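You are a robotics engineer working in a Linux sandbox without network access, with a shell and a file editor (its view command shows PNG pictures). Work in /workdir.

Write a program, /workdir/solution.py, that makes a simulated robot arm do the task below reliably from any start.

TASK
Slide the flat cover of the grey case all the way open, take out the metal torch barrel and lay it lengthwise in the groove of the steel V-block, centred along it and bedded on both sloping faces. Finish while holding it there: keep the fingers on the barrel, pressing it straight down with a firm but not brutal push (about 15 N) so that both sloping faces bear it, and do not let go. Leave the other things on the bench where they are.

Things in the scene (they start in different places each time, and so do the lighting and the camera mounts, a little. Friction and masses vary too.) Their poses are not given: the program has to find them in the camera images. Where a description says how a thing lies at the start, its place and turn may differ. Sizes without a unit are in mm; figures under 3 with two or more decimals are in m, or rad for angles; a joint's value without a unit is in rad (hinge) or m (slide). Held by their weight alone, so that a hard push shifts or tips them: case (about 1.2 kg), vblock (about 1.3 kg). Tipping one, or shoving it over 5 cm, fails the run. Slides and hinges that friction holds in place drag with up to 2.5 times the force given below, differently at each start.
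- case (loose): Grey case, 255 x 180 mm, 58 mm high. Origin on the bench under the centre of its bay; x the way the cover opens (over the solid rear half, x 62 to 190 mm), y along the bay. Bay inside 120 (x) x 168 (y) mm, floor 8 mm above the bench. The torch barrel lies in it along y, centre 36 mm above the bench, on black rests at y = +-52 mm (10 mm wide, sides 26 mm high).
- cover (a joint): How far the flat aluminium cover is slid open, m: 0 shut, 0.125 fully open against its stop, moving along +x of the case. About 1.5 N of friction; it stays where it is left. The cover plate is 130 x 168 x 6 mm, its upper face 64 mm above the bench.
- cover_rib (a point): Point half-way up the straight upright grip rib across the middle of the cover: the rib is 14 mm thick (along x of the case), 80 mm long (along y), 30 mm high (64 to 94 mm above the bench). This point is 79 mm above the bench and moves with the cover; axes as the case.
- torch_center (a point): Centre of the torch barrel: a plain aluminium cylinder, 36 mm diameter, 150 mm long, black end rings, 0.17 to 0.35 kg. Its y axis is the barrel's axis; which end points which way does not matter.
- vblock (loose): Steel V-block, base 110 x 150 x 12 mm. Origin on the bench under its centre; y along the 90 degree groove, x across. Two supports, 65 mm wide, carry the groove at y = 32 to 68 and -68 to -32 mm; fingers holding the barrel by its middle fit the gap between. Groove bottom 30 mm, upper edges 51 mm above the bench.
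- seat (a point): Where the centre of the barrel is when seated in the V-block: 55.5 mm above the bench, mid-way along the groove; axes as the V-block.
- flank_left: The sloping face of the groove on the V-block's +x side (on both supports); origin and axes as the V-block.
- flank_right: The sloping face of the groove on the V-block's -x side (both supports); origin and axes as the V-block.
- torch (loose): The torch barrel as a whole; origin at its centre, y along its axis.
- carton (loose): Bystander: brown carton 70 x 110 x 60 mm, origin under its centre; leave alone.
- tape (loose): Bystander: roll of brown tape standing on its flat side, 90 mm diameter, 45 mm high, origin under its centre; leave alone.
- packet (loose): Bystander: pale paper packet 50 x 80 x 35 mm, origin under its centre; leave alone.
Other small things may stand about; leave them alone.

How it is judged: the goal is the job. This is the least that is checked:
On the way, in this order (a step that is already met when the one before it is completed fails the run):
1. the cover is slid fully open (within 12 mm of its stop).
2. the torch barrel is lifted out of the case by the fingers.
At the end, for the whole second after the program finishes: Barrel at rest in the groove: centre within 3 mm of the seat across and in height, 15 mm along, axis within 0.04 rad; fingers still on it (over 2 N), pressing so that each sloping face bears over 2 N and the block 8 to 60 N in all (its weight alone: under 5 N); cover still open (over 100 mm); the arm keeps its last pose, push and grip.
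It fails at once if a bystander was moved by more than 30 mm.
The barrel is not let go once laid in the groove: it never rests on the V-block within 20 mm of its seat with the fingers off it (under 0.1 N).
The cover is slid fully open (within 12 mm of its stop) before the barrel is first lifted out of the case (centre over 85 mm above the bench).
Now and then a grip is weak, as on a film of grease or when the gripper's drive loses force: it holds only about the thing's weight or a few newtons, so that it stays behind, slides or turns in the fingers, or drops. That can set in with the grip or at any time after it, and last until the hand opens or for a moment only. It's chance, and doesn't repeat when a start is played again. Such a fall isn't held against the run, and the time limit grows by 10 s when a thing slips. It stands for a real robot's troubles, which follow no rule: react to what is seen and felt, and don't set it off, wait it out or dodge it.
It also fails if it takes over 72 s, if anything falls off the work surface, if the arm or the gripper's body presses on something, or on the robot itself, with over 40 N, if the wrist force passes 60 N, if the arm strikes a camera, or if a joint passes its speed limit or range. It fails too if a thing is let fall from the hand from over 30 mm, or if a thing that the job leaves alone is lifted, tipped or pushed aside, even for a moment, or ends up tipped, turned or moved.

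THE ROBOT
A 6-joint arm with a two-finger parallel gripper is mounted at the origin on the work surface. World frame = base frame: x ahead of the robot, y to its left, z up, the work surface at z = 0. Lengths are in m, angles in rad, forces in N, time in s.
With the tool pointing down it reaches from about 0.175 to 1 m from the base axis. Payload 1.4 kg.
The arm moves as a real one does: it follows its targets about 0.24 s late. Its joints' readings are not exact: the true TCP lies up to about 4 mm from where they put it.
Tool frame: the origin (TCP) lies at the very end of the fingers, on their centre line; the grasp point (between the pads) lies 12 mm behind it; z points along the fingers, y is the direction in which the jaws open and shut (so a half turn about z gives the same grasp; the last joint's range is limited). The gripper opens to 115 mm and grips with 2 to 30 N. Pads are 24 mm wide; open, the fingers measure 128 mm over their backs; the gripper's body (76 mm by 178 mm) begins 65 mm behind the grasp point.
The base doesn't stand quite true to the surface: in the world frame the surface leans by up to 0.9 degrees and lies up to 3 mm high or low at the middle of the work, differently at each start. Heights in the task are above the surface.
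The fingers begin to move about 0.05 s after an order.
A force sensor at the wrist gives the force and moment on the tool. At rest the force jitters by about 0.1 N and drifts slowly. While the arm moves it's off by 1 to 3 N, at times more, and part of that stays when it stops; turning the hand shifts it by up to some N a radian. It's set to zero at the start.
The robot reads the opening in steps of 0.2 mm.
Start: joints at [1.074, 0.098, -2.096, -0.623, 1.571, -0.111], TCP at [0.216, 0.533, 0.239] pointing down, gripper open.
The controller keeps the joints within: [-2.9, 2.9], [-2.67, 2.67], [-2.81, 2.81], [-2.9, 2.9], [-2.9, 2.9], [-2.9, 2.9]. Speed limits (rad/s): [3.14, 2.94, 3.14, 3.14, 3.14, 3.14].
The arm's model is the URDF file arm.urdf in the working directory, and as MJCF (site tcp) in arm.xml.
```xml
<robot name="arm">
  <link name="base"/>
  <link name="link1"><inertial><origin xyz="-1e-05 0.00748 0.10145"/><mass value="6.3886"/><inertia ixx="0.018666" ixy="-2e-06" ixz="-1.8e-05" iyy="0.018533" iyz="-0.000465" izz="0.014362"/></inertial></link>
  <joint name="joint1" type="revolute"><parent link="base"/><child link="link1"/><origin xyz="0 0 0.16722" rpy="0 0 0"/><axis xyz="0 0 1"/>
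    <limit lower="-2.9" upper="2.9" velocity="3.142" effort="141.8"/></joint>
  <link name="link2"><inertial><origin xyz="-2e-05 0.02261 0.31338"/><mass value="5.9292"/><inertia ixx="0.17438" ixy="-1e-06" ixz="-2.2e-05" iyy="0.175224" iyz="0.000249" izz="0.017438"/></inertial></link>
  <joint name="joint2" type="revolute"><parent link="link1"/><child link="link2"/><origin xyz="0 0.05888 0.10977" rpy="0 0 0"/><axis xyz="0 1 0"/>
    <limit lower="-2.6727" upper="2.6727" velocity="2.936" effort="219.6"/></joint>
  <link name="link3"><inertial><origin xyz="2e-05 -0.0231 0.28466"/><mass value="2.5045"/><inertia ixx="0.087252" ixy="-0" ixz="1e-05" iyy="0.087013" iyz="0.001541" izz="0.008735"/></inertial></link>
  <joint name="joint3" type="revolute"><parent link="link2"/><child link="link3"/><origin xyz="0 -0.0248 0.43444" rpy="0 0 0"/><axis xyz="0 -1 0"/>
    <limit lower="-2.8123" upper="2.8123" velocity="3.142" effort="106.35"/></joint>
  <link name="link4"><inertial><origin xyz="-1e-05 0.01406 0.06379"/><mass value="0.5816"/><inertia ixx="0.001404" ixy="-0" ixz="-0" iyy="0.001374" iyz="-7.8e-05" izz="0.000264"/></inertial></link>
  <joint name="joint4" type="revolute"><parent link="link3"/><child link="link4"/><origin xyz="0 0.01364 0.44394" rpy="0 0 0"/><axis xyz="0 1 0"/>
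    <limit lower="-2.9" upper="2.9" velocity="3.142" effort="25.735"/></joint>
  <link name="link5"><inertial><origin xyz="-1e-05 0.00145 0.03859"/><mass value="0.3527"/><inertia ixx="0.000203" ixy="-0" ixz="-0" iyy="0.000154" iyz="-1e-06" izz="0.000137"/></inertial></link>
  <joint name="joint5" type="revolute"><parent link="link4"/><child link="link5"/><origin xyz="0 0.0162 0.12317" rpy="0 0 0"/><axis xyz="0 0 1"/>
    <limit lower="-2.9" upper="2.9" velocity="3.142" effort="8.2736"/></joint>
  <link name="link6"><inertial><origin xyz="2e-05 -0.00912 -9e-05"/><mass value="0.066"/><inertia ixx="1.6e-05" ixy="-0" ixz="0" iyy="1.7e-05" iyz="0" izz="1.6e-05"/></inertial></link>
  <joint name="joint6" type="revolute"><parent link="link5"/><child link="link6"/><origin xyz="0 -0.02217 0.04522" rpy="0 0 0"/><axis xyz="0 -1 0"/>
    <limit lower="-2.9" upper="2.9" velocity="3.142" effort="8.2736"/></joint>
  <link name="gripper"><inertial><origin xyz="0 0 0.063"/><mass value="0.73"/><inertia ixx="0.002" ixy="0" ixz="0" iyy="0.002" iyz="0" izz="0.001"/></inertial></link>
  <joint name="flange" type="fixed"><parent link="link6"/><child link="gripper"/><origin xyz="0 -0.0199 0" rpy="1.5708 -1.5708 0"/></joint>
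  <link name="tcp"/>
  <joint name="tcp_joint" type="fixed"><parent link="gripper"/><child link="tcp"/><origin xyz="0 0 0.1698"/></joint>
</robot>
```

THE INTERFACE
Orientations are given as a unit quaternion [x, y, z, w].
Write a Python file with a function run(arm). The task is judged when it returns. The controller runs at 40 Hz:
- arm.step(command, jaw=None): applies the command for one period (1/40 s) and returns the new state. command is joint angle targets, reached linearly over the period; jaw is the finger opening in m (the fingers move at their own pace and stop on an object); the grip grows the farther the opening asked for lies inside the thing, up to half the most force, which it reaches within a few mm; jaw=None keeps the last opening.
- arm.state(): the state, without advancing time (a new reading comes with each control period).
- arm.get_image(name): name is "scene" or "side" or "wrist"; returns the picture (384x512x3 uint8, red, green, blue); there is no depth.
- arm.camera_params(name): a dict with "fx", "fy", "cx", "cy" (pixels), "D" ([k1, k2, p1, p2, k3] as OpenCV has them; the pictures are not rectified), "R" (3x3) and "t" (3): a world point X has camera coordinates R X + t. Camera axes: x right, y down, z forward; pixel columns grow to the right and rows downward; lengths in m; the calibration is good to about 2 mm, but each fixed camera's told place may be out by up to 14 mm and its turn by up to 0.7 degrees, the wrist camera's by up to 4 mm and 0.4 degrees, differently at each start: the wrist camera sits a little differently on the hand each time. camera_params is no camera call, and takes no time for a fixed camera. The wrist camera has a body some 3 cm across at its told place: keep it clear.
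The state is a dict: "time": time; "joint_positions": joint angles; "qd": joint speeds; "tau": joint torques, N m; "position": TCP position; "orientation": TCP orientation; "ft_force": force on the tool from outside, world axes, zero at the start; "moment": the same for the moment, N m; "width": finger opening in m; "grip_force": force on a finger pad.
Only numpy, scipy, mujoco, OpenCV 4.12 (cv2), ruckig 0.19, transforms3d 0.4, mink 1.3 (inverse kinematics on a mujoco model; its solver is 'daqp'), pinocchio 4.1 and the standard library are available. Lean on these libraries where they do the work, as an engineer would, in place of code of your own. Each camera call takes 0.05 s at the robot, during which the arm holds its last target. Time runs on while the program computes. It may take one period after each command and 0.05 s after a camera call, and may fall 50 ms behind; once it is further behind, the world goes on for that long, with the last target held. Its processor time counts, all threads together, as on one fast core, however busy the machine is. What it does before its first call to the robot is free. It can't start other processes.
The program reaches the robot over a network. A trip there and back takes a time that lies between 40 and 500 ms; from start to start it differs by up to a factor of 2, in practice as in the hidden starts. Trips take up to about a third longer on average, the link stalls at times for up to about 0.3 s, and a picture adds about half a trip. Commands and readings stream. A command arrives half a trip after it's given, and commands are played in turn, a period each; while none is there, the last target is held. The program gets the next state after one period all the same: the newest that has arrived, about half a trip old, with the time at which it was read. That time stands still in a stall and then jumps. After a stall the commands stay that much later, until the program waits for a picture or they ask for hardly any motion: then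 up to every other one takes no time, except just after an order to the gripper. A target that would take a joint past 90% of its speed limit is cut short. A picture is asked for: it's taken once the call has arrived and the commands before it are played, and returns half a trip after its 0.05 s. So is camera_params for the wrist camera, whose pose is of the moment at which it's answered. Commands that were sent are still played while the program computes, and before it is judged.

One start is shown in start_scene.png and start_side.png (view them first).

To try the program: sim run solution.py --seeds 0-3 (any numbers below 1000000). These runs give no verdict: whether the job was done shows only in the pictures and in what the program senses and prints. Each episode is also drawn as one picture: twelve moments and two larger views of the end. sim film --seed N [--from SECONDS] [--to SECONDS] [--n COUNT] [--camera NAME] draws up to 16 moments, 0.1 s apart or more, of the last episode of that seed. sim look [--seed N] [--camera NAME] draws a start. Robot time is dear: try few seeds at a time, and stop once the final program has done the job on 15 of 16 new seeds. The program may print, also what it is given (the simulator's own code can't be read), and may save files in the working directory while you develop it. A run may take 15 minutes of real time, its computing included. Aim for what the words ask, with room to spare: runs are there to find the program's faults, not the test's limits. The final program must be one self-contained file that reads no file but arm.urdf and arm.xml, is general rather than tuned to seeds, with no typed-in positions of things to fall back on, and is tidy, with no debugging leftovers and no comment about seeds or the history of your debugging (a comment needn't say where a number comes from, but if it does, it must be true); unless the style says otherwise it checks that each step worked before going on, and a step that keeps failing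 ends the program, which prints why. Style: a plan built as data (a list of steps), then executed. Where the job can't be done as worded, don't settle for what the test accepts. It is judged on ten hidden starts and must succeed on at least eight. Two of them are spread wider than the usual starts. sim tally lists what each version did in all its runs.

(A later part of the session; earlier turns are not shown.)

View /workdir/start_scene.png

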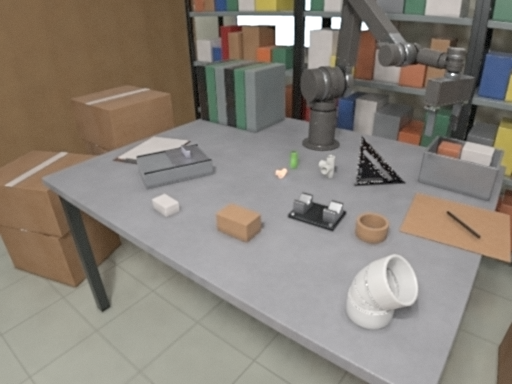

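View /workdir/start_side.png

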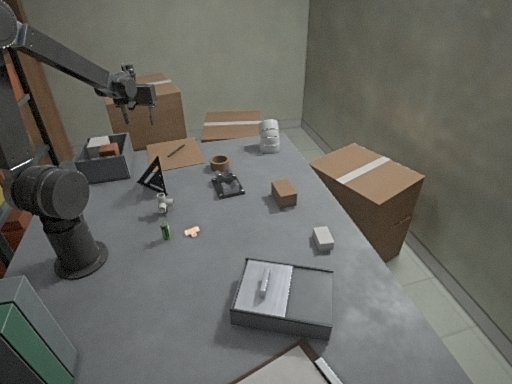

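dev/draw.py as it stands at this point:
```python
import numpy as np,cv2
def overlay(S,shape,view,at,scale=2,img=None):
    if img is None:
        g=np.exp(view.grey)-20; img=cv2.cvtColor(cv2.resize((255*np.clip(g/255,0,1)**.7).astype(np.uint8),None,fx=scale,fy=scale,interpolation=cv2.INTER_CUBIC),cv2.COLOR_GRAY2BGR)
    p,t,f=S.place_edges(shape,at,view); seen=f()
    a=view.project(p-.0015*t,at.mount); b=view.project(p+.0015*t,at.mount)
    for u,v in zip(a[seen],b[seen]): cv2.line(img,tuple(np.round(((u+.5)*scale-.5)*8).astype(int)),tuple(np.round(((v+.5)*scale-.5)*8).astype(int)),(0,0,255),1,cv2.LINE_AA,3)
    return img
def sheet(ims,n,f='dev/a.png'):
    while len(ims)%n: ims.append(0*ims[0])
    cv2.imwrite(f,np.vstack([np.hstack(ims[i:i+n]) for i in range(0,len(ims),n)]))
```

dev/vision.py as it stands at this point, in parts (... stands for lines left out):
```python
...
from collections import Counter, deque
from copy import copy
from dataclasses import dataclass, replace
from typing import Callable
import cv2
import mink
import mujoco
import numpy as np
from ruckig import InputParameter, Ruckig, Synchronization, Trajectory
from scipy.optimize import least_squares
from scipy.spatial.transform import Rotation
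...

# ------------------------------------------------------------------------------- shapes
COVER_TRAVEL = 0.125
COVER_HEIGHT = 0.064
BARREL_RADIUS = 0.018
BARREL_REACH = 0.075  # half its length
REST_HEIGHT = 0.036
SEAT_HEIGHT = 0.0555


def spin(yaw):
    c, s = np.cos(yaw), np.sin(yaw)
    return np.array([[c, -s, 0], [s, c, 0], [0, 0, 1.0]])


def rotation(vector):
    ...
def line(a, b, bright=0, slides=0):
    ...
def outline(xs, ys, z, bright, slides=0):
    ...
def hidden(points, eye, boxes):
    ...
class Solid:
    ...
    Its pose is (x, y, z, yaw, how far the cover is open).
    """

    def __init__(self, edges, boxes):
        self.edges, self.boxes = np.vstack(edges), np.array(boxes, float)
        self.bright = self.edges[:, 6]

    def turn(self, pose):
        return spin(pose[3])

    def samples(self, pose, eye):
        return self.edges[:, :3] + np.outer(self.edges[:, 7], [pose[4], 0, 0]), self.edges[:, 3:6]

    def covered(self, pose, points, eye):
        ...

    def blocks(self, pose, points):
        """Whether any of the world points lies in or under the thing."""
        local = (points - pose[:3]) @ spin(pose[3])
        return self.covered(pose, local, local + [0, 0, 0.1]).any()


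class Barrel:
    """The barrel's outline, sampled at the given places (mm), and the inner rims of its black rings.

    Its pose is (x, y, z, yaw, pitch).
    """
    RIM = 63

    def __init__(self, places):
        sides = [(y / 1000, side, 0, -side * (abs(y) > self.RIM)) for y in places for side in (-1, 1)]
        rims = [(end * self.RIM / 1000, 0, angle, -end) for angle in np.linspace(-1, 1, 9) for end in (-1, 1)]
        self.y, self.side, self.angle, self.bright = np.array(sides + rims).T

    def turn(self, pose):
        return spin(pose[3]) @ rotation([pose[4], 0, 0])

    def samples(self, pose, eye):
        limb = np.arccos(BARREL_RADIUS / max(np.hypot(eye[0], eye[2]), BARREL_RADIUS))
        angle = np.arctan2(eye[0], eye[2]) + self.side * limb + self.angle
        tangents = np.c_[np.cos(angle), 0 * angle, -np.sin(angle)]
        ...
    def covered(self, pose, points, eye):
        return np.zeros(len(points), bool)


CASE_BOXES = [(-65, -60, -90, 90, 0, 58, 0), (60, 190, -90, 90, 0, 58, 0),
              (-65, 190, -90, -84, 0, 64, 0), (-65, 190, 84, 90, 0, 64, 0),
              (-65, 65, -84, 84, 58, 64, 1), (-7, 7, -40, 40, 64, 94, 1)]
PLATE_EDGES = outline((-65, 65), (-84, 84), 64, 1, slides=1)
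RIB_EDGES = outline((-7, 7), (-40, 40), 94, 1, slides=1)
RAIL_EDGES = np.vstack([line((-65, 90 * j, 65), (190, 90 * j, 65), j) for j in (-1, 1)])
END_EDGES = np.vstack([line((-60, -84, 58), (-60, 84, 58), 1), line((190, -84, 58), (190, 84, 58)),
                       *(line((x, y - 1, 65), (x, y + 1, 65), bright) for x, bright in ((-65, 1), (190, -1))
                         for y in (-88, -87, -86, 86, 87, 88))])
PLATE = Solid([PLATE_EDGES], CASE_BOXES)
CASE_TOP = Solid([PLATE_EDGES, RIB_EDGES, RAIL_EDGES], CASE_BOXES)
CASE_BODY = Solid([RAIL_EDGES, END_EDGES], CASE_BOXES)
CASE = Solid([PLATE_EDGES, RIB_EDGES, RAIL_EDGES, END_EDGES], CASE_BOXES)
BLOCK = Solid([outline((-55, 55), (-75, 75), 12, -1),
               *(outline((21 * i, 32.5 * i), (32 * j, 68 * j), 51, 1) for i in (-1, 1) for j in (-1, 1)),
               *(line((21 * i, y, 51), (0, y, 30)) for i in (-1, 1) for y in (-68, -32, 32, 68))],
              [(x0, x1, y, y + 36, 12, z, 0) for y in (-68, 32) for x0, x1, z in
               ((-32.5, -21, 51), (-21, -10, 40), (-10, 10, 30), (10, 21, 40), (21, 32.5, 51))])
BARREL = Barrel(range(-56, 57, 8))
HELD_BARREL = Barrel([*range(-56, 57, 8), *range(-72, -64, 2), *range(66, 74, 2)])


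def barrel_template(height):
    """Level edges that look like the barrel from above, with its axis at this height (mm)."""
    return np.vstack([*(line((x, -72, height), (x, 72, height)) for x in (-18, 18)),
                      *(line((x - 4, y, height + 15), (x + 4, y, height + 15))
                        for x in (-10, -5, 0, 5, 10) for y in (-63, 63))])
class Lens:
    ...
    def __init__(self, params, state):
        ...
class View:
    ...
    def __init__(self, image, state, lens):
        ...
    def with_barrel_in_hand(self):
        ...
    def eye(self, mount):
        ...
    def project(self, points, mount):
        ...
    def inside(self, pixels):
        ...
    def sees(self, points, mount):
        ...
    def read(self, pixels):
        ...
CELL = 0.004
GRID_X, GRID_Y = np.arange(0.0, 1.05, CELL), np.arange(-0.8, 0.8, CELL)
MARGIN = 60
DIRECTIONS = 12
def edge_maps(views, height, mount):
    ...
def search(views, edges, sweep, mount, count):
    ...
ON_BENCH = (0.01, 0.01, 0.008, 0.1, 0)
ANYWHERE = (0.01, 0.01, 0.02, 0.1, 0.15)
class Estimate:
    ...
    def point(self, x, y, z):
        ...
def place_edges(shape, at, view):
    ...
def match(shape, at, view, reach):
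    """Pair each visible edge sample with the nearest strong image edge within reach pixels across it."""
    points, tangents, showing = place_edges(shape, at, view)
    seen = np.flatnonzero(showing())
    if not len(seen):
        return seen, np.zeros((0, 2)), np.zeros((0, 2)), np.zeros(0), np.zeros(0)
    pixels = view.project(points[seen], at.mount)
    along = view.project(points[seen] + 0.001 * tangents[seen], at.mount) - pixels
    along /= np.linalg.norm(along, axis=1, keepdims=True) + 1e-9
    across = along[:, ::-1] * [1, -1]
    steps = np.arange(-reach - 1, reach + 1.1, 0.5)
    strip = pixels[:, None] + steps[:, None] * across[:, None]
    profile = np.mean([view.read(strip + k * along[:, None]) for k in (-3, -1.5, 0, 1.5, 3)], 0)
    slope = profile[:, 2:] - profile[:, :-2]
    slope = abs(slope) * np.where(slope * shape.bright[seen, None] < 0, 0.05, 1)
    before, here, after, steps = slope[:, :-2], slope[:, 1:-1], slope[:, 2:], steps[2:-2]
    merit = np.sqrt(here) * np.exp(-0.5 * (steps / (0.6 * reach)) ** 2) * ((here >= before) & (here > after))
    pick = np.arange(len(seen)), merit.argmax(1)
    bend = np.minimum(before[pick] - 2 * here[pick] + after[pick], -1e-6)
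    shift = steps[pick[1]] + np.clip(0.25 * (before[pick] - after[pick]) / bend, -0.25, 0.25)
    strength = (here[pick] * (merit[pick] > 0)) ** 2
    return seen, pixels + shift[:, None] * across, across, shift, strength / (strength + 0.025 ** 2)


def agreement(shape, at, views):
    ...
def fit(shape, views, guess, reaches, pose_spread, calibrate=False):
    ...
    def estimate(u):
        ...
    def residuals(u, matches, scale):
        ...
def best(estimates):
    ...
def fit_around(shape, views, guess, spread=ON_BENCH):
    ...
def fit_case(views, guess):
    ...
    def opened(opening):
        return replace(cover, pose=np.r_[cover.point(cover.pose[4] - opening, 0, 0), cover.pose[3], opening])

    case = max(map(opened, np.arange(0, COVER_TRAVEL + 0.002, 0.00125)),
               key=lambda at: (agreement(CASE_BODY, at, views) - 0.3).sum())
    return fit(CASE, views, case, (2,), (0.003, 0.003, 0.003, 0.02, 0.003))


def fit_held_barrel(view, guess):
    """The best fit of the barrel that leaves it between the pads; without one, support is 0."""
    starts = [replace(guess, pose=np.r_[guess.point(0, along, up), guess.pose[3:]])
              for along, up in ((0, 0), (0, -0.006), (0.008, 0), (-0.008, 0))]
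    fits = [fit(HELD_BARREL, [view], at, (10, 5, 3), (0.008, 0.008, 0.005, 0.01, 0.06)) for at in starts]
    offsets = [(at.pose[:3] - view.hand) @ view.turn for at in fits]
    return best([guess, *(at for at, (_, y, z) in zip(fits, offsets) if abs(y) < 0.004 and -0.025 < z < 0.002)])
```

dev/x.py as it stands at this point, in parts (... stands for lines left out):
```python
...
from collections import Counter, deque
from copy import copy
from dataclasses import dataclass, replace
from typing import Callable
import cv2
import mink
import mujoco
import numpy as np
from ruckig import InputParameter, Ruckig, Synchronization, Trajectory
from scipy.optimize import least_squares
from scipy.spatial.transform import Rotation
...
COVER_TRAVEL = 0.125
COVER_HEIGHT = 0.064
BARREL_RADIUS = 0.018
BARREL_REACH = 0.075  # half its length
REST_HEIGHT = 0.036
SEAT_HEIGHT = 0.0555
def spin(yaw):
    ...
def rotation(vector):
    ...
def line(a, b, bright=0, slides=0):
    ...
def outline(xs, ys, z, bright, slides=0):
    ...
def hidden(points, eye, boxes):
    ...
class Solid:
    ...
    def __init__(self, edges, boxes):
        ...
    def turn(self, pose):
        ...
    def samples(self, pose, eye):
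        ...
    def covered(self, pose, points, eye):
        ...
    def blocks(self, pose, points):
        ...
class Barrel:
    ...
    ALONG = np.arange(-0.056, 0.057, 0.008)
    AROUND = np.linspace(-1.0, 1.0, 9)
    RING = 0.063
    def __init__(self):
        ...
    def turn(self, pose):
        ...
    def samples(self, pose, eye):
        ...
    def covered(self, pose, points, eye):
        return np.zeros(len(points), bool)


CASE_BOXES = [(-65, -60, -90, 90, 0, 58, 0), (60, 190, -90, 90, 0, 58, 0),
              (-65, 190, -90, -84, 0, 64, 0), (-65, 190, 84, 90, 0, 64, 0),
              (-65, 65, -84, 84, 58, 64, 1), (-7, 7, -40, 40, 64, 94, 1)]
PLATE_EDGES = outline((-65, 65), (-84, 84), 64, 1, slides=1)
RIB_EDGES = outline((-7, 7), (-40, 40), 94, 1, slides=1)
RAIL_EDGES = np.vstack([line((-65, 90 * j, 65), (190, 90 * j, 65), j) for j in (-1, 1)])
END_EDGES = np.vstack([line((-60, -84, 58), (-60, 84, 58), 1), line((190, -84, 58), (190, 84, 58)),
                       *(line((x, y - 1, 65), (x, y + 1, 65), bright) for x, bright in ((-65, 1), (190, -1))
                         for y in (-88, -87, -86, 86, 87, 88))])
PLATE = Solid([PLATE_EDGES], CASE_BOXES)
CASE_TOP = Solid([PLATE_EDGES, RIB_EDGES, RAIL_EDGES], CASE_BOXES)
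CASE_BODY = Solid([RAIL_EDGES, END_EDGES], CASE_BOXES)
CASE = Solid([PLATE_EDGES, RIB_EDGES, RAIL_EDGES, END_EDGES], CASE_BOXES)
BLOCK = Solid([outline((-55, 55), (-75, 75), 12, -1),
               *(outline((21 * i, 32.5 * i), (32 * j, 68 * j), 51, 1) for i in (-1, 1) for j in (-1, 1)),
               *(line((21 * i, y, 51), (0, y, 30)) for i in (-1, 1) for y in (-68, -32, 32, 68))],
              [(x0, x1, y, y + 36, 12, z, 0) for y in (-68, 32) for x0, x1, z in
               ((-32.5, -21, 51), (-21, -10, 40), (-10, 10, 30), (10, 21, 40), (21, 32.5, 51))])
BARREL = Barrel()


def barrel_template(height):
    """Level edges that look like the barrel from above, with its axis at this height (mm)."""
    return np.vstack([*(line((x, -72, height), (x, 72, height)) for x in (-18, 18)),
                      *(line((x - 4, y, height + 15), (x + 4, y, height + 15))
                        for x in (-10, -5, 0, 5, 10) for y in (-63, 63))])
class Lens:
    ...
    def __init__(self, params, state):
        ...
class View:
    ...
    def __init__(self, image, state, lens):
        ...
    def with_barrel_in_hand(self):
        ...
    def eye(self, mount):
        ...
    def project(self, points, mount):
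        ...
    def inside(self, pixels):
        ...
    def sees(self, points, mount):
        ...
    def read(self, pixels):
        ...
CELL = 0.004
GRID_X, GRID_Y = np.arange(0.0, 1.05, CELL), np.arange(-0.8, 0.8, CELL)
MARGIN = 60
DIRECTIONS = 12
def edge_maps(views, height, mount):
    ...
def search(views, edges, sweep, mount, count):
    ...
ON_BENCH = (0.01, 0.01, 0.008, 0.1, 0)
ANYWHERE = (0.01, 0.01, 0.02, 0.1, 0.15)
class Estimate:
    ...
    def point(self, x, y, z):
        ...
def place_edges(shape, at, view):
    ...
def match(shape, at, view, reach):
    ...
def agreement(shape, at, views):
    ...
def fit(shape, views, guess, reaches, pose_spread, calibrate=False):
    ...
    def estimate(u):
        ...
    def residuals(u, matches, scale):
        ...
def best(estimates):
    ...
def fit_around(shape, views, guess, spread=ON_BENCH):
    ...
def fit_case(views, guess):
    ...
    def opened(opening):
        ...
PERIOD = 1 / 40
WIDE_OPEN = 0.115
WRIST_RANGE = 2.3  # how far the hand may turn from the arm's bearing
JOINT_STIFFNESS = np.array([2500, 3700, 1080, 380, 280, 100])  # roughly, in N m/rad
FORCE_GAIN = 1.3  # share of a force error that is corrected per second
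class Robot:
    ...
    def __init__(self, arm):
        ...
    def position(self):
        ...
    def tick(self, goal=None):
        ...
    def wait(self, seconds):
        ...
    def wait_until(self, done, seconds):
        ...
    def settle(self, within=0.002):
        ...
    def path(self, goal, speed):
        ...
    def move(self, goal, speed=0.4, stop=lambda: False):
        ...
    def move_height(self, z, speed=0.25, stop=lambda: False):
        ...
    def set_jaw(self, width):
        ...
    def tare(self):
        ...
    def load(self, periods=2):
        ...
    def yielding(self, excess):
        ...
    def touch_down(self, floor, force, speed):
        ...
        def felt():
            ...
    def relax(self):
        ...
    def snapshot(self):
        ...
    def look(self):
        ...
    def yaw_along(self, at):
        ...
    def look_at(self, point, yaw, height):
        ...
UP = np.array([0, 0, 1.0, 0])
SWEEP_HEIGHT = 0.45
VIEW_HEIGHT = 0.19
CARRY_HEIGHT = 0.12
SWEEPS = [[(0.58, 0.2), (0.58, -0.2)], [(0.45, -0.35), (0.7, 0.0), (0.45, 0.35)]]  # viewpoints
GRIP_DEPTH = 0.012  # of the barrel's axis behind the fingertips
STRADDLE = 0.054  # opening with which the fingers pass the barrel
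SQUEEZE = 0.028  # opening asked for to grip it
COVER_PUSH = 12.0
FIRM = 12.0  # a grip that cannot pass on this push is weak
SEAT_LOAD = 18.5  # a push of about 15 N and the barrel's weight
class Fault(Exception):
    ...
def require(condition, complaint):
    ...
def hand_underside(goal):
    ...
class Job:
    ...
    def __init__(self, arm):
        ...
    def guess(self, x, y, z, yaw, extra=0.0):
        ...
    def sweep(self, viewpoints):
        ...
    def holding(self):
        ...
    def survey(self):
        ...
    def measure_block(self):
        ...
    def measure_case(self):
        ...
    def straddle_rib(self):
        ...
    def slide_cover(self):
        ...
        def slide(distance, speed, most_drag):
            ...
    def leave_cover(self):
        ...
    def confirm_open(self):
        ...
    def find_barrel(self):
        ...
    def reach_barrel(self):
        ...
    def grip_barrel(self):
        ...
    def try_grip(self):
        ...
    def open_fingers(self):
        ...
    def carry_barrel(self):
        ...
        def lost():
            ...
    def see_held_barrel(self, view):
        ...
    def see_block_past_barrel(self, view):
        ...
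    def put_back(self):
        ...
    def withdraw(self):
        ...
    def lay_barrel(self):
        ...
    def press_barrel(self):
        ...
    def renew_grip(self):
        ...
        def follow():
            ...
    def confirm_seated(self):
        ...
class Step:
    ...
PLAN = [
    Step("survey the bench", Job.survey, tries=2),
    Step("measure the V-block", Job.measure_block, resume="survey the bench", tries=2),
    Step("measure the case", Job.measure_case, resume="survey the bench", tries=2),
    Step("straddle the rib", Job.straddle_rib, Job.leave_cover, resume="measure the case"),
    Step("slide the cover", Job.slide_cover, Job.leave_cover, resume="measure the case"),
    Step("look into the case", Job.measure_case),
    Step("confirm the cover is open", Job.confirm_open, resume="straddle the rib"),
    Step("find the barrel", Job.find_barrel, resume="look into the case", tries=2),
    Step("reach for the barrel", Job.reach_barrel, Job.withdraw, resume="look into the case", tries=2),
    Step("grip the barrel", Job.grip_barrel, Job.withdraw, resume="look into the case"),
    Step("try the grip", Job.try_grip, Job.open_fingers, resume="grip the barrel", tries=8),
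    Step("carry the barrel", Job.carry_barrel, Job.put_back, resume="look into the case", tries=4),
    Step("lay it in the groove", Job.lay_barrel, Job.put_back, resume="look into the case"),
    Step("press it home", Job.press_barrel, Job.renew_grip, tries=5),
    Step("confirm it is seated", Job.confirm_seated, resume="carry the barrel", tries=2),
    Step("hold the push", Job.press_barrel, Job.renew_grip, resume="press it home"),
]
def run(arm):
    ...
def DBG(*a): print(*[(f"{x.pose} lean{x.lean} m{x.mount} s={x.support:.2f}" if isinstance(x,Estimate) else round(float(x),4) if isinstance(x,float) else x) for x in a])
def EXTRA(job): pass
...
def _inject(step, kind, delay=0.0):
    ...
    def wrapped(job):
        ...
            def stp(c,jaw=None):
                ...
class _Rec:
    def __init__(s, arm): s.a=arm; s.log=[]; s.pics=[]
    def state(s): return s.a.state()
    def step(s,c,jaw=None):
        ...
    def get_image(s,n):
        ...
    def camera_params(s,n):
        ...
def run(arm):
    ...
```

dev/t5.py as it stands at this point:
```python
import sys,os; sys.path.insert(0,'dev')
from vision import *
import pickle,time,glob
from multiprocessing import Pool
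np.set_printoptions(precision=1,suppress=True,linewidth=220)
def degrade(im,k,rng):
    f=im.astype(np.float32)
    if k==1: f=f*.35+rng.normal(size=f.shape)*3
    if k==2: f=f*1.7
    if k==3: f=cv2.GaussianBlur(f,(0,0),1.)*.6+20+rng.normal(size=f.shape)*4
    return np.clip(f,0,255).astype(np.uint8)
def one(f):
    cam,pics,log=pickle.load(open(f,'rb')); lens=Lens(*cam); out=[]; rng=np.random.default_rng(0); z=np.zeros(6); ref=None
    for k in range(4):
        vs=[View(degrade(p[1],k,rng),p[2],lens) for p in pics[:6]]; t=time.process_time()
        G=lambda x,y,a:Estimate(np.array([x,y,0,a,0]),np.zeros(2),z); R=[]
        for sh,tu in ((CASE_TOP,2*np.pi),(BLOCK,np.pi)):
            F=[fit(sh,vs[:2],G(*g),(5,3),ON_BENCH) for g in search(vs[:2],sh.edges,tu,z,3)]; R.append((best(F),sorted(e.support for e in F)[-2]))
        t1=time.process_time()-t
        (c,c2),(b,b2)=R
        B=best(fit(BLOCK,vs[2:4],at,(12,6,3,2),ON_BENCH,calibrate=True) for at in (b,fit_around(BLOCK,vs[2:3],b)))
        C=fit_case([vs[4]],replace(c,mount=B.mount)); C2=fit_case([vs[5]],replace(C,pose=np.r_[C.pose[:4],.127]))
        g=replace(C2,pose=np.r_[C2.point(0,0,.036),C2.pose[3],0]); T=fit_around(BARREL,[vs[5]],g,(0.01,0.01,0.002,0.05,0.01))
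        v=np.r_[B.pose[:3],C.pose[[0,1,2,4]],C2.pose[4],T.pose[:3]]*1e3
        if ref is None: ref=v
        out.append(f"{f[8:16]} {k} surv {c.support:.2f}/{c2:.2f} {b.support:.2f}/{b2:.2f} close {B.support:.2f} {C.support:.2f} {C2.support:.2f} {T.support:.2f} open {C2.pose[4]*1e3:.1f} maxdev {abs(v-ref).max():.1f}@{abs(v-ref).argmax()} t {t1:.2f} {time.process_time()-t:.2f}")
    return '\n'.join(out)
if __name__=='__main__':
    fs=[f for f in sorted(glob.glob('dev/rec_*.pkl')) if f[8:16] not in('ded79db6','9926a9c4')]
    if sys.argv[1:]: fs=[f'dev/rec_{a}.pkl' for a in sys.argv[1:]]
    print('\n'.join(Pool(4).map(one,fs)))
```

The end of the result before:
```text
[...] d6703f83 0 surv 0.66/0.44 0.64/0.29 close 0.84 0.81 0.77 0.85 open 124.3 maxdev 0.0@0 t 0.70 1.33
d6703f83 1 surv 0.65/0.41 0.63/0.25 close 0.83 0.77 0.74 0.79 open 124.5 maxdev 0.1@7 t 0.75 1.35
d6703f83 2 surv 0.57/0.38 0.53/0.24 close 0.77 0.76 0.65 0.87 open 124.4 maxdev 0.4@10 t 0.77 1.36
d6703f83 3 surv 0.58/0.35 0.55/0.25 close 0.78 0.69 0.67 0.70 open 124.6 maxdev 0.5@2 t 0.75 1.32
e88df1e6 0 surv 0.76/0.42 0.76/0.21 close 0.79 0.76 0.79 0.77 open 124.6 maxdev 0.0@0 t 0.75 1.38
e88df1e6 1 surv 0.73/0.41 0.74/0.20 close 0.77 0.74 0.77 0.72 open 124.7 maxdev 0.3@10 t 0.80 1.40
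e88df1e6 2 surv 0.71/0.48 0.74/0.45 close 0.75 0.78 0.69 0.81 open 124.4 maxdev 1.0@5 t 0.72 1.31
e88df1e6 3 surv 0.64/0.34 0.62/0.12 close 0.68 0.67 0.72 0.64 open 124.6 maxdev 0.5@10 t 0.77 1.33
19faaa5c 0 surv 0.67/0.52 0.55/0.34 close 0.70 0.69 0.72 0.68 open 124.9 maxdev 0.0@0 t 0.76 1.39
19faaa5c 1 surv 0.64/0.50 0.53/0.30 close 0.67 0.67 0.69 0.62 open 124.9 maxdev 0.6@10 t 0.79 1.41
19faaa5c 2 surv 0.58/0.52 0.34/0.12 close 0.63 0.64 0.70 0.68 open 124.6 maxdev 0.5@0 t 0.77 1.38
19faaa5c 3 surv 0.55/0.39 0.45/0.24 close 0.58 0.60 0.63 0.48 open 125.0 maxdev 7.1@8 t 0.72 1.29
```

```bash
cd /workdir; cat > dev/t8.py <<'E'
import sys,glob,os; sys.path.insert(0,'dev')
from vision import *
import vision as S, pickle
from draw import *
np.set_printoptions(precision=1,suppress=True,linewidth=200)
if not os.path.exists('dev/held.pkl'):
  D=[]
  for f in sorted(glob.glob('dev/rec_*.pkl')):
    cam,pics,log=pickle.load(open(f,'rb')); lens=Lens(*cam)
    if f[8:16]=='9926a9c4' or not any(abs(p[2]['width']-.036)<.002 for p in pics): continue
    vs=[View(p[1],p[2],lens) for p in pics]; z=np.zeros(6)
    b=best(fit(BLOCK,vs[:2],Estimate(np.array([x,y,0,a,0]),np.zeros(2),z),(5,3),ON_BENCH) for x,y,a in search(vs[:2],BLOCK.edges,np.pi,z,3))
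    m=fit(BLOCK,vs[2:4],b,(12,6,3,2),ON_BENCH,calibrate=True).mount
    D+=[(f[8:16],i,p[1],p[2],cam,m) for i,p in enumerate(pics) if abs(p[2]['width']-.036)<.002]
  pickle.dump(D,open('dev/held.pkl','wb'))
D=pickle.load(open('dev/held.pkl','rb')); ims=[]; sh=[]
for tag,i,im,st,cam,m in D:
    v=View(im,st,Lens(*cam)); g=Estimate(np.r_[v.hand+[0,0,.012],np.arctan2(v.turn[1,0],v.turn[0,0])-np.pi/2,0],np.zeros(2),m)
    h=fit(BARREL,[v],g,(5,3,2),(0.008,0.008,0.002,0.01,0.001))
    seen,_,ac,shift,w=match(HELD_BARREL,h,v,4); ring=(abs(HELD_BARREL.y[seen])>.064); sh.append([np.mean(shift[ring&(HELD_BARREL.side[seen]==s)]) for s in(-1,1)])
    if (tag,i) in(('e49d103c',11),('a01e39a0',10),('18c6293d',7)):
        ims+=[overlay(S,HELD_BARREL,v,e,5)[450:1450,1150:1850] for e in (h,fit_held_barrel(v,g))]
print(np.median(sh,0)); sheet(ims,3)
E
OPENBLAS_NUM_THREADS=1 python dev/t8.py
```

View /workdir/dev/a.png

```text
[-2.2  0.7]
```

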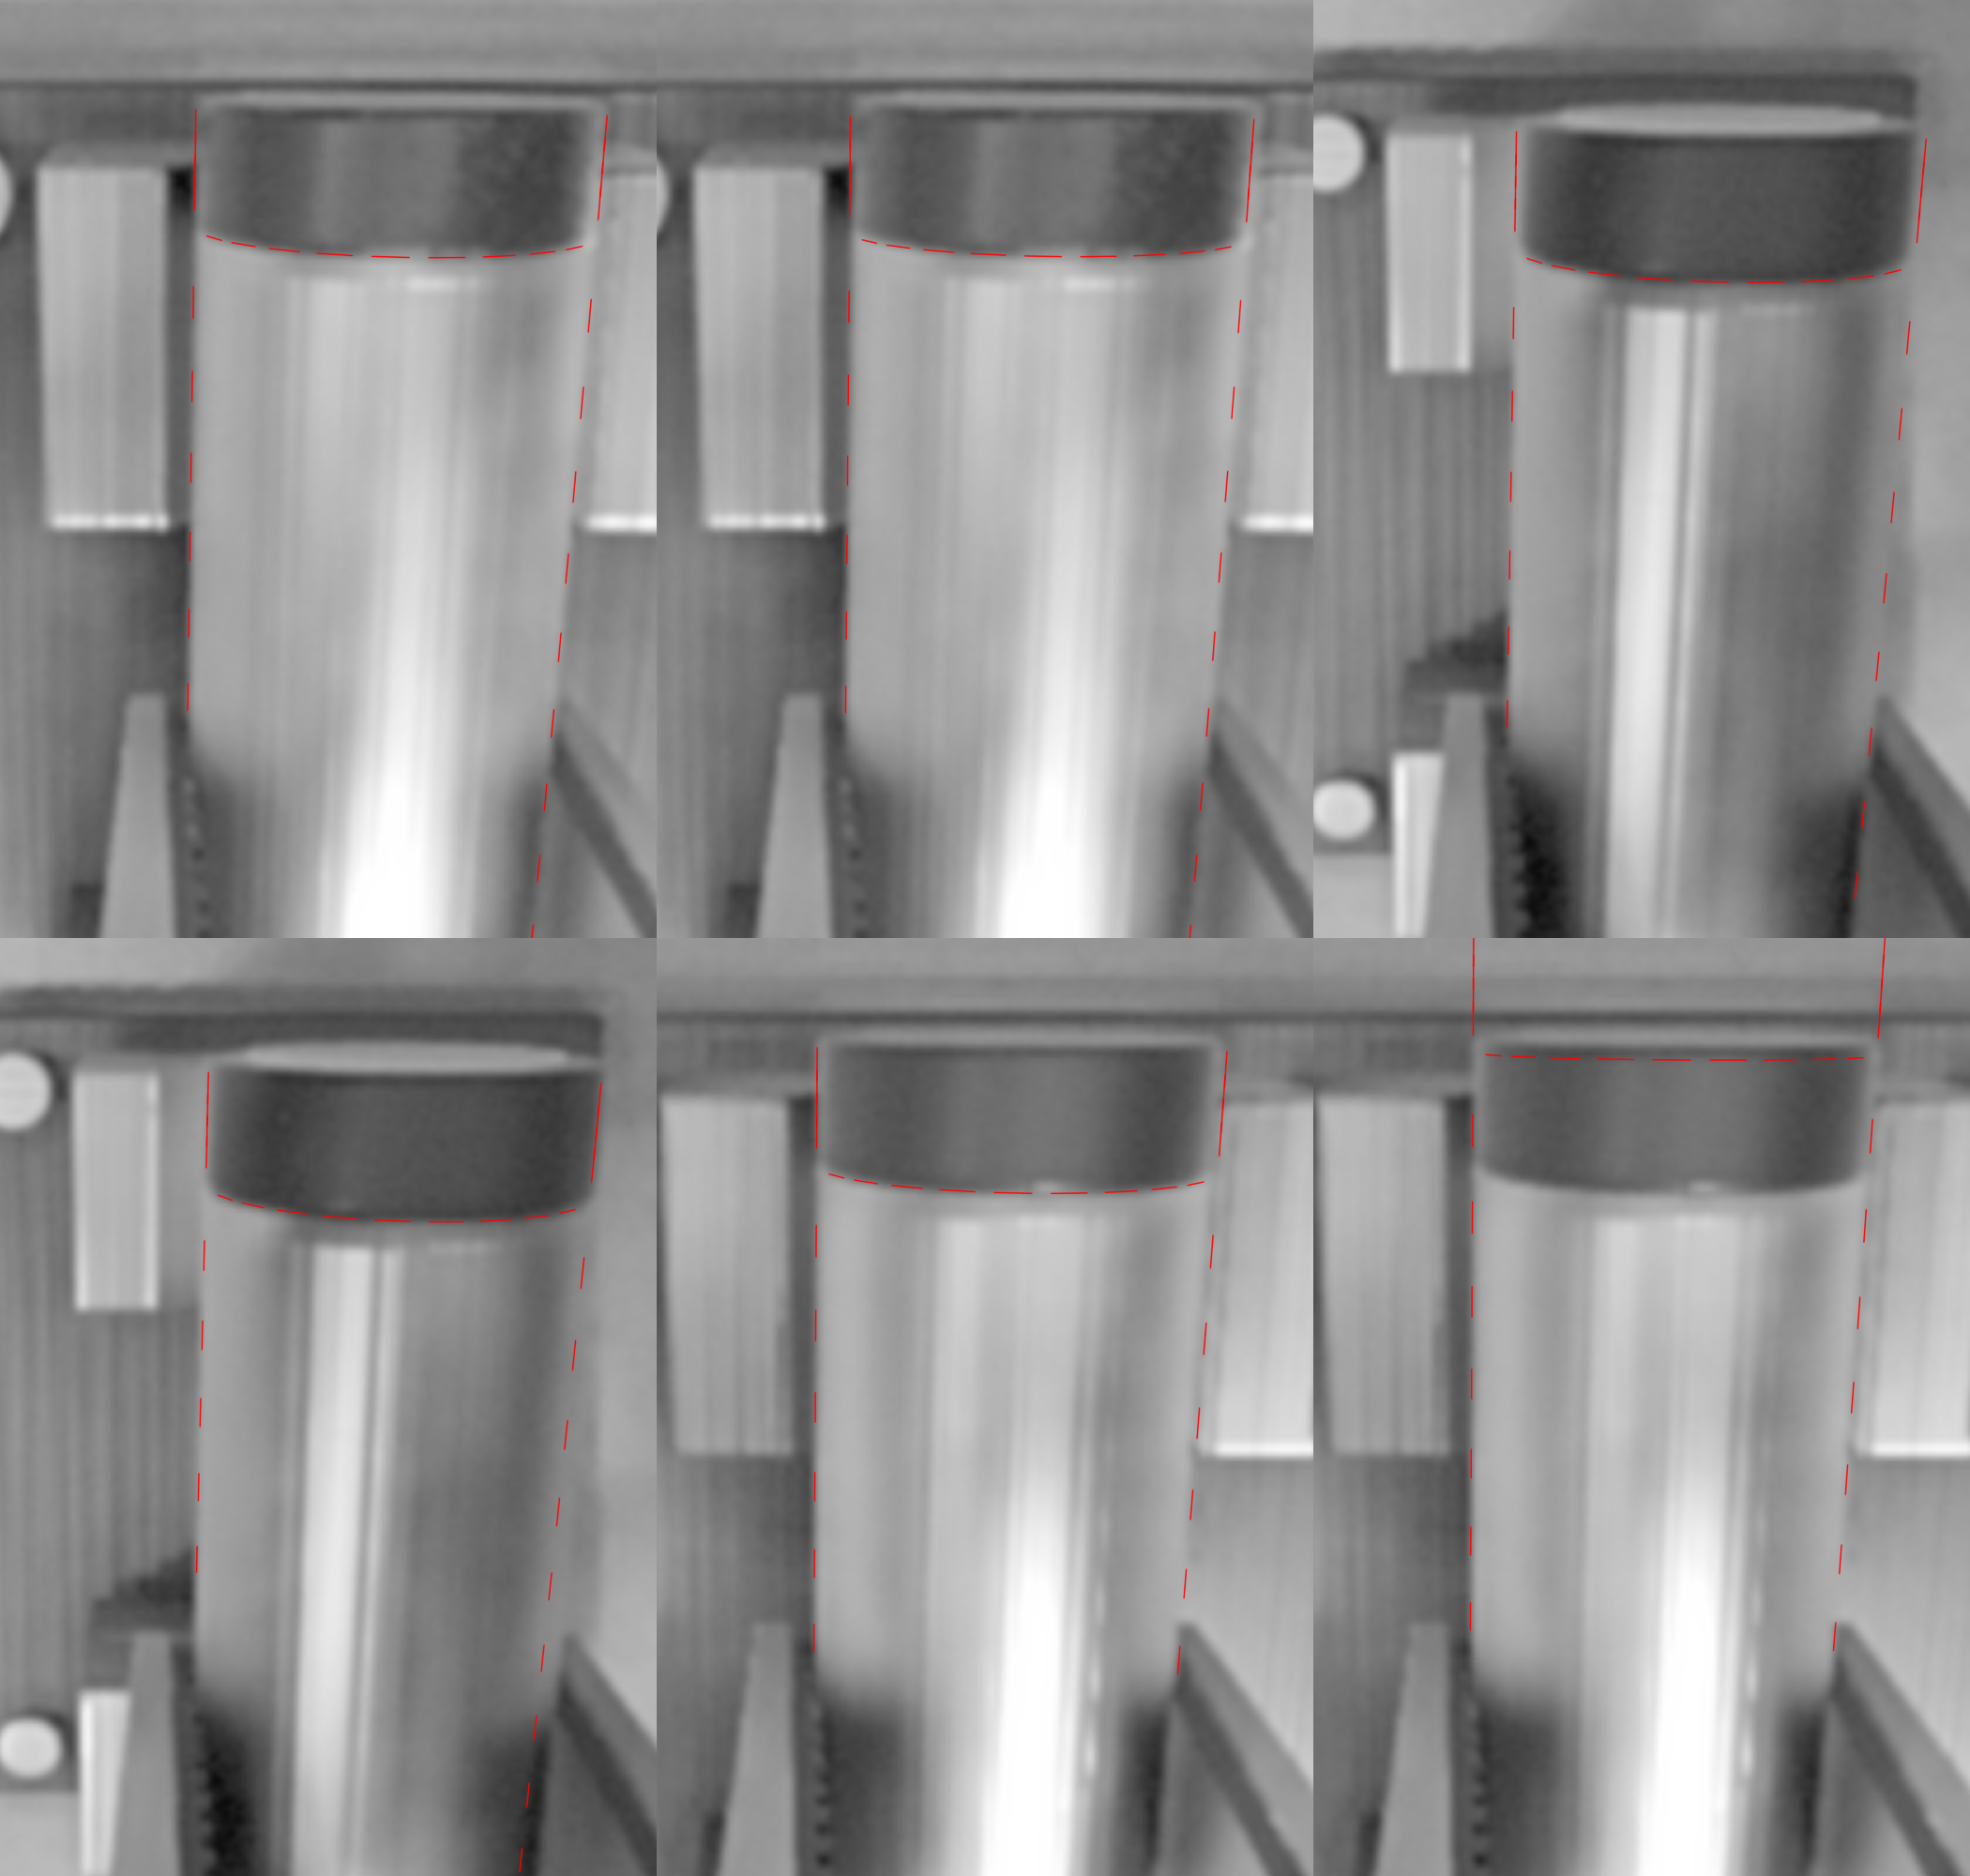

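```bash
cd /workdir; python - <<'E'
def rep(a,b):
    global j
    assert a in j,a
    j=j.replace(a,b)
j=open('dev/vision.py').read()
a=j.index("class Barrel:"); b=j.index("    def turn(self, pose):\n        return spin(pose[3]) @ rotation")
j=j[:a]+'''class Barrel:
    """The barrel's outline and the inner rims of its black rings. Its pose is (x, y, z, yaw, pitch)."""

    def __init__(self):
        sides = [(y, side, 0, 0, FAINT) for y in np.linspace(-0.056, 0.056, 15) for side in (-1, 1)]
        rims = [(0.063 * end, 0, angle, -end, 3 * FAINT) for angle in np.linspace(-1, 1, 9) for end in (-1, 1)]
        self.y, self.side, self.angle, self.bright, self.contrast = np.array(sides + rims).T

'''+j[b:]
rep("BARREL = Barrel(range(-56, 57, 8))\nHELD_BARREL = Barrel([*range(-56, 57, 8), *range(-72, -64, 2), *range(66, 74, 2)])\n","BARREL = Barrel()\n")
rep("        self.bright = self.edges[:, 6]\n","        self.bright, self.contrast = self.edges[:, 6], np.full(len(self.edges), FAINT)\n")
rep("strength / (strength + 0.025 ** 2)","strength / (strength + shape.contrast[seen] ** 2)")
rep("SEAT_HEIGHT = 0.0555\n","SEAT_HEIGHT = 0.0555\nFAINT = 0.025  # change of log brightness per pixel at which an edge counts half\n")
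a=j.index("def fit_held_barrel")
j=j[:a]+'''def fit_held_barrel(view, guess):
    """Fit the barrel between the pads. Its streaks mislead, so a shift needs clearly better support."""
    def merit(at):
        _, y, z = (at.pose[:3] - view.hand) @ view.turn
        between_pads = abs(y) < 0.004 and -0.025 < z < 0.002
        return between_pads * at.support - 15 * np.linalg.norm(at.pose[:3] - guess.pose[:3])

    starts = [replace(guess, pose=np.r_[guess.point(0, along, up), guess.pose[3:]])
              for along, up in ((0, 0), (0, -0.006), (0.008, 0), (-0.008, 0))]
    fits = [fit(BARREL, [view], at, reaches, (0.008, 0.008, 0.004, 0.01, 0.04))
            for at in starts for reaches in ((10, 5, 3), (4, 3))]
    return max([guess, *fits], key=merit)
'''
open('dev/vision.py','w').write(j)
t=open('dev/t7.py').read().replace("HELD_BARREL","BARREL"); open('dev/t7.py','w').write(t)
E
cat > dev/t8.py <<'E'
from t5 import *
import time
rng=np.random.default_rng(0)
for tag,i,im,st,cam,m in pickle.load(open('dev/held.pkl','rb')):
    row=[]
    for k,d in ((0,(0,0,0)),(1,(0,0,0)),(2,(0,0,0)),(0,(.011,0,0)),(0,(0,0,.007))):
        v=View(degrade(im,k,rng),st,Lens(*cam)); g=Estimate(np.r_[v.hand+[0,0,.012]+v.turn@np.array(d)*[1,1,-1],np.arctan2(v.turn[1,0],v.turn[0,0])-np.pi/2,0],np.zeros(2),m)
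        t=time.process_time(); h=fit_held_barrel(v,g); o=(h.pose[:3]-v.hand)@v.turn*[1e3,1e3,-1e3]; row.append(f"{o[0]:5.1f} {o[2]:5.1f} {h.pose[4]:5.2f} s{h.support:.2f}")
    print(tag,f"{i:2d}",' | '.join(row),f"{time.process_time()-t:.2f}")
E
OPENBLAS_NUM_THREADS=1 python dev/t8.py;  OPENBLAS_NUM_THREADS=1 python dev/t5.py | awk '{print $1,$2,$10,$14}' | paste - - - -
```

```text
18c6293d  6   1.0  10.5  0.00 s0.85 |   0.9  10.7 -0.00 s0.80 |   0.9  10.3 -0.00 s0.84 |  15.0  10.5 -0.02 s0.78 |   0.9  11.1 -0.01 s0.84 0.13
18c6293d  7   1.2  11.1  0.01 s0.87 |   1.1  11.1  0.01 s0.82 |   1.3  11.1  0.01 s0.88 |  13.5  11.7 -0.01 s0.89 |   1.2  11.1  0.01 s0.87 0.12
18c6293d  8   1.0  11.3  0.01 s0.84 |   1.0  11.4  0.01 s0.80 |   1.1  11.4  0.01 s0.84 |  13.2  12.0 -0.01 s0.89 |   1.0  11.4  0.01 s0.84 0.12
19faaa5c  6   0.8  12.7 -0.00 s0.64 |   0.8  12.6 -0.00 s0.58 |   0.5  12.3 -0.01 s0.59 |  13.9  11.7 -0.01 s0.76 |   0.8  12.8 -0.01 s0.65 0.12
19faaa5c  7   2.0  14.7  0.03 s0.71 |   1.9  14.7  0.03 s0.67 |   1.4  14.0  0.01 s0.58 |  12.9  14.7  0.04 s0.66 |   1.8  15.4  0.02 s0.70 0.13
3da8761b  6   0.0  11.4  0.01 s0.82 |  -0.0  11.4  0.00 s0.75 |   0.0  11.3  0.00 s0.82 |  12.5  11.8 -0.02 s0.79 |  -0.1  12.2 -0.01 s0.82 0.14
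3da8761b  7   0.4  12.2  0.02 s0.73 |   0.2  12.1  0.02 s0.69 |   0.4  12.3  0.02 s0.74 |  12.2  12.6 -0.02 s0.72 |   0.5  17.4 -0.00 s0.69 0.12
462df0f5  6   0.9  10.2  0.00 s0.76 |   0.9  10.2  0.00 s0.72 |   1.0  10.3  0.00 s0.77 |  12.7  10.8 -0.03 s0.80 |   0.8  11.0 -0.01 s0.75 0.14
462df0f5  7   1.1  10.9 -0.00 s0.80 |   0.9  10.9 -0.01 s0.76 |   1.1  10.8 -0.00 s0.81 |  13.2  11.5 -0.02 s0.89 |   1.0  11.1 -0.01 s0.80 0.13
462df0f5  8   1.4  13.5 -0.00 s0.80 |   1.3  13.4 -0.00 s0.76 |   1.4  13.5 -0.00 s0.80 |  13.4  14.1 -0.02 s0.88 |   1.4  13.6 -0.00 s0.80 0.13
a01e39a0 10  -0.2  11.3  0.01 s0.77 |  -0.2  11.5  0.01 s0.73 |  -0.2  11.3  0.02 s0.78 |  12.4  11.4 -0.03 s0.63 |  -0.2  11.4  0.01 s0.76 0.14
a01e39a0 11  -0.2  10.8  0.02 s0.88 |  -0.3  10.6  0.02 s0.86 |  -0.2  10.8  0.02 s0.89 |  13.2  11.4 -0.00 s0.77 |   0.4  12.2  0.03 s0.83 0.12
a6319ea6  6   2.5  11.7  0.01 s0.68 |   2.5  11.7  0.01 s0.62 |   2.5  11.9  0.01 s0.60 |   2.5  11.7  0.01 s0.68 |   2.4  11.8  0.00 s0.68 0.12
a6319ea6  7   2.5  12.7  0.01 s0.75 |   2.4  11.6  0.01 s0.72 |   3.1  12.9  0.03 s0.71 |   2.3  12.6  0.00 s0.75 |   2.5  12.9  0.01 s0.75 0.14
a6319ea6  8   2.0  14.9  0.00 s0.75 |   2.0  13.8  0.02 s0.73 |   2.5  14.7  0.03 s0.71 |   2.0  14.8  0.01 s0.75 |   2.1  15.1  0.01 s0.74 0.13
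bb51d70b  6   1.4  12.9  0.01 s0.75 |   1.3  12.6  0.01 s0.71 |   1.3  12.4  0.01 s0.71 |  13.6  13.8 -0.02 s0.71 |   1.3  13.7  0.00 s0.75 0.12
bb51d70b  7   2.5  13.5  0.03 s0.76 |   2.4  13.5  0.03 s0.73 |   2.5  13.6  0.03 s0.71 |   2.4  14.2  0.02 s0.76 |   2.2  15.0  0.01 s0.75 0.14
bb51d70b  8   2.0  13.3  0.01 s0.74 |   1.9  13.3  0.01 s0.70 |   2.0  13.3  0.01 s0.73 |   2.1  13.3  0.01 s0.74 |   2.0  13.4  0.01 s0.74 0.14
bb51d70b  9   2.5  13.7  0.03 s0.76 |   2.4  14.3  0.02 s0.74 |   2.6  13.7  0.03 s0.72 |  14.0  14.5 -0.00 s0.86 |   2.3  15.2  0.01 s0.76 0.12
c1cb513a  7   0.6  10.9  0.01 s0.76 |   0.6  11.0  0.01 s0.72 |   0.6  11.0  0.00 s0.77 |  12.7  11.1 -0.01 s0.72 |   1.4  16.7  0.01 s0.72 0.13
c1cb513a  9   0.8  11.4  0.01 s0.69 |   0.7  11.5  0.01 s0.65 |   1.1  11.7  0.02 s0.72 |  12.6  10.9 -0.01 s0.69 |   1.4  16.7  0.01 s0.73 0.12
c1cb513a 10   0.9  12.1  0.00 s0.83 |   0.8  12.0  0.00 s0.81 |   1.1  12.0  0.01 s0.82 |  12.9  13.0 -0.02 s0.88 |   0.9  12.5  0.00 s0.89 0.13
c4bbf63d  7   1.8  11.4  0.02 s0.91 |   1.7  11.4  0.02 s0.88 |   1.8  11.3  0.02 s0.92 |  13.8  12.1 -0.00 s0.83 |   1.8  17.2 -0.01 s0.85 0.13
c4bbf63d  8   1.6  13.8  0.02 s0.83 |   1.6  13.9  0.02 s0.81 |   1.8  14.0  0.02 s0.82 |  15.7  15.0  0.01 s0.86 |   1.8  14.9  0.02 s0.83 0.13
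d4676169  6   1.1  10.5  0.03 s0.89 |   1.1  10.6  0.02 s0.85 |   1.2  10.5  0.03 s0.87 |  11.5  11.0  0.01 s0.67 |   1.6  14.3  0.02 s0.74 0.14
d4676169  7   1.2  10.7  0.02 s0.88 |   1.1  10.5  0.02 s0.85 |   1.3  10.8  0.02 s0.87 |   1.8  12.1  0.04 s0.86 |   1.8  12.2  0.04 s0.86 0.12
d6703f83  7   1.3   9.9  0.02 s0.88 |   1.3   9.8  0.02 s0.83 |   1.3  10.0  0.01 s0.89 |  13.1  10.1  0.01 s0.77 |   1.1  10.6  0.01 s0.84 0.12
d6703f83  8   0.7   5.8  0.02 s0.82 |   0.6   5.8  0.02 s0.79 |   0.7   5.8  0.02 s0.81 |   0.7   5.8  0.02 s0.82 |   0.6   5.9  0.02 s0.82 0.12
e49d103c 10   0.4   9.6  0.02 s0.78 |   0.9  13.4  0.02 s0.73 |   0.3  10.6  0.01 s0.78 |  12.5  11.6 -0.02 s0.73 |   0.7  15.0 -0.00 s0.75 0.12
e49d103c 11   0.5  11.4  0.01 s0.71 |  -0.0  10.4 -0.00 s0.70 |   0.5  11.3  0.01 s0.71 |  12.8  10.6 -0.03 s0.76 |   1.3  17.5  0.01 s0.68 0.13
e88df1e6 10   0.4  12.3  0.01 s0.70 |   0.3  12.4  0.01 s0.64 |   0.4  12.4  0.01 s0.71 |  13.0  13.3 -0.03 s0.72 |   0.2  13.5  0.00 s0.69 0.13
e88df1e6 11   0.6  12.4  0.02 s0.78 |   0.5  12.2  0.02 s0.75 |   0.6  12.5  0.02 s0.79 |  13.2  14.1 -0.02 s0.82 |   0.2  13.9 -0.00 s0.78 0.14
f48f36b1  6   1.2  10.6  0.00 s0.84 |   1.2  10.7  0.00 s0.78 |   1.1  10.4 -0.00 s0.82 |  15.0  10.6 -0.02 s0.80 |   1.2  10.9  0.00 s0.83 0.13
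f48f36b1  7   1.4  11.3  0.01 s0.83 |   1.3  11.2  0.01 s0.79 |   1.5  11.3  0.01 s0.84 |  13.5  11.9 -0.01 s0.90 |   1.3  12.0  0.00 s0.83 0.12
ffb256c5  6   0.0  10.7  0.01 s0.83 |   0.0  10.9  0.00 s0.79 |  -0.1  10.3  0.00 s0.82 |   0.1  10.6  0.01 s0.83 |  -0.0  11.6 -0.00 s0.82 0.13
ffb256c5  7   0.1  10.4  0.01 s0.81 |   0.1   9.8  0.01 s0.80 |   0.0  10.0  0.01 s0.82 |   0.1  10.4  0.01 s0.81 |   1.1  17.8  0.02 s0.77 0.12
18c6293d 0 0.85 0.0@0	18c6293d 1 0.78 0.6@2	18c6293d 2 0.86 0.4@10	18c6293d 3 0.69 1.0@2
19faaa5c 0 0.63 0.0@0	19faaa5c 1 0.54 0.5@10	19faaa5c 2 0.55 0.6@8	19faaa5c 3 0.40 7.0@8
3da8761b 0 0.79 0.0@0	3da8761b 1 0.70 0.6@10	3da8761b 2 0.80 0.5@10	3da8761b 3 0.58 0.7@10
462df0f5 0 0.83 0.0@0	462df0f5 1 0.75 0.4@2	462df0f5 2 0.85 1.2@6	462df0f5 3 0.65 0.9@2
a01e39a0 0 0.87 0.0@0	a01e39a0 1 0.82 0.2@3	a01e39a0 2 0.88 0.3@10	a01e39a0 3 0.71 0.3@10
a6319ea6 0 0.74 0.0@0	a6319ea6 1 0.67 0.4@10	a6319ea6 2 0.76 0.3@10	a6319ea6 3 0.57 0.6@10
bb51d70b 0 0.75 0.0@0	bb51d70b 1 0.71 0.4@10	bb51d70b 2 0.77 0.4@10	bb51d70b 3 0.63 0.8@10
c1cb513a 0 0.75 0.0@0	c1cb513a 1 0.69 0.7@5	c1cb513a 2 0.77 0.5@7	c1cb513a 3 0.59 0.8@5
c4bbf63d 0 0.87 0.0@0	c4bbf63d 1 0.83 0.6@10	c4bbf63d 2 0.88 0.2@3	c4bbf63d 3 0.74 0.9@10
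d4676169 0 0.85 0.0@0	d4676169 1 0.79 0.4@6	d4676169 2 0.87 0.4@7	d4676169 3 0.69 0.5@10
d6703f83 0 0.80 0.0@0	d6703f83 1 0.72 0.2@10	d6703f83 2 0.82 0.4@10	d6703f83 3 0.60 0.6@10
e49d103c 0 0.78 0.0@0	e49d103c 1 0.73 0.1@2	e49d103c 2 0.80 0.5@10	e49d103c 3 0.61 3.8@8
e88df1e6 0 0.70 0.0@0	e88df1e6 1 0.63 0.2@7	e88df1e6 2 0.73 1.0@5	e88df1e6 3 0.52 0.5@2
f48f36b1 0 0.84 0.0@0	f48f36b1 1 0.76 0.2@7	f48f36b1 2 0.85 0.4@2	f48f36b1 3 0.69 0.6@2
ffb256c5 0 0.86 0.0@0	ffb256c5 1 0.81 0.8@5	ffb256c5 2 0.88 0.5@10	ffb256c5 3 0.73 0.4@5
```

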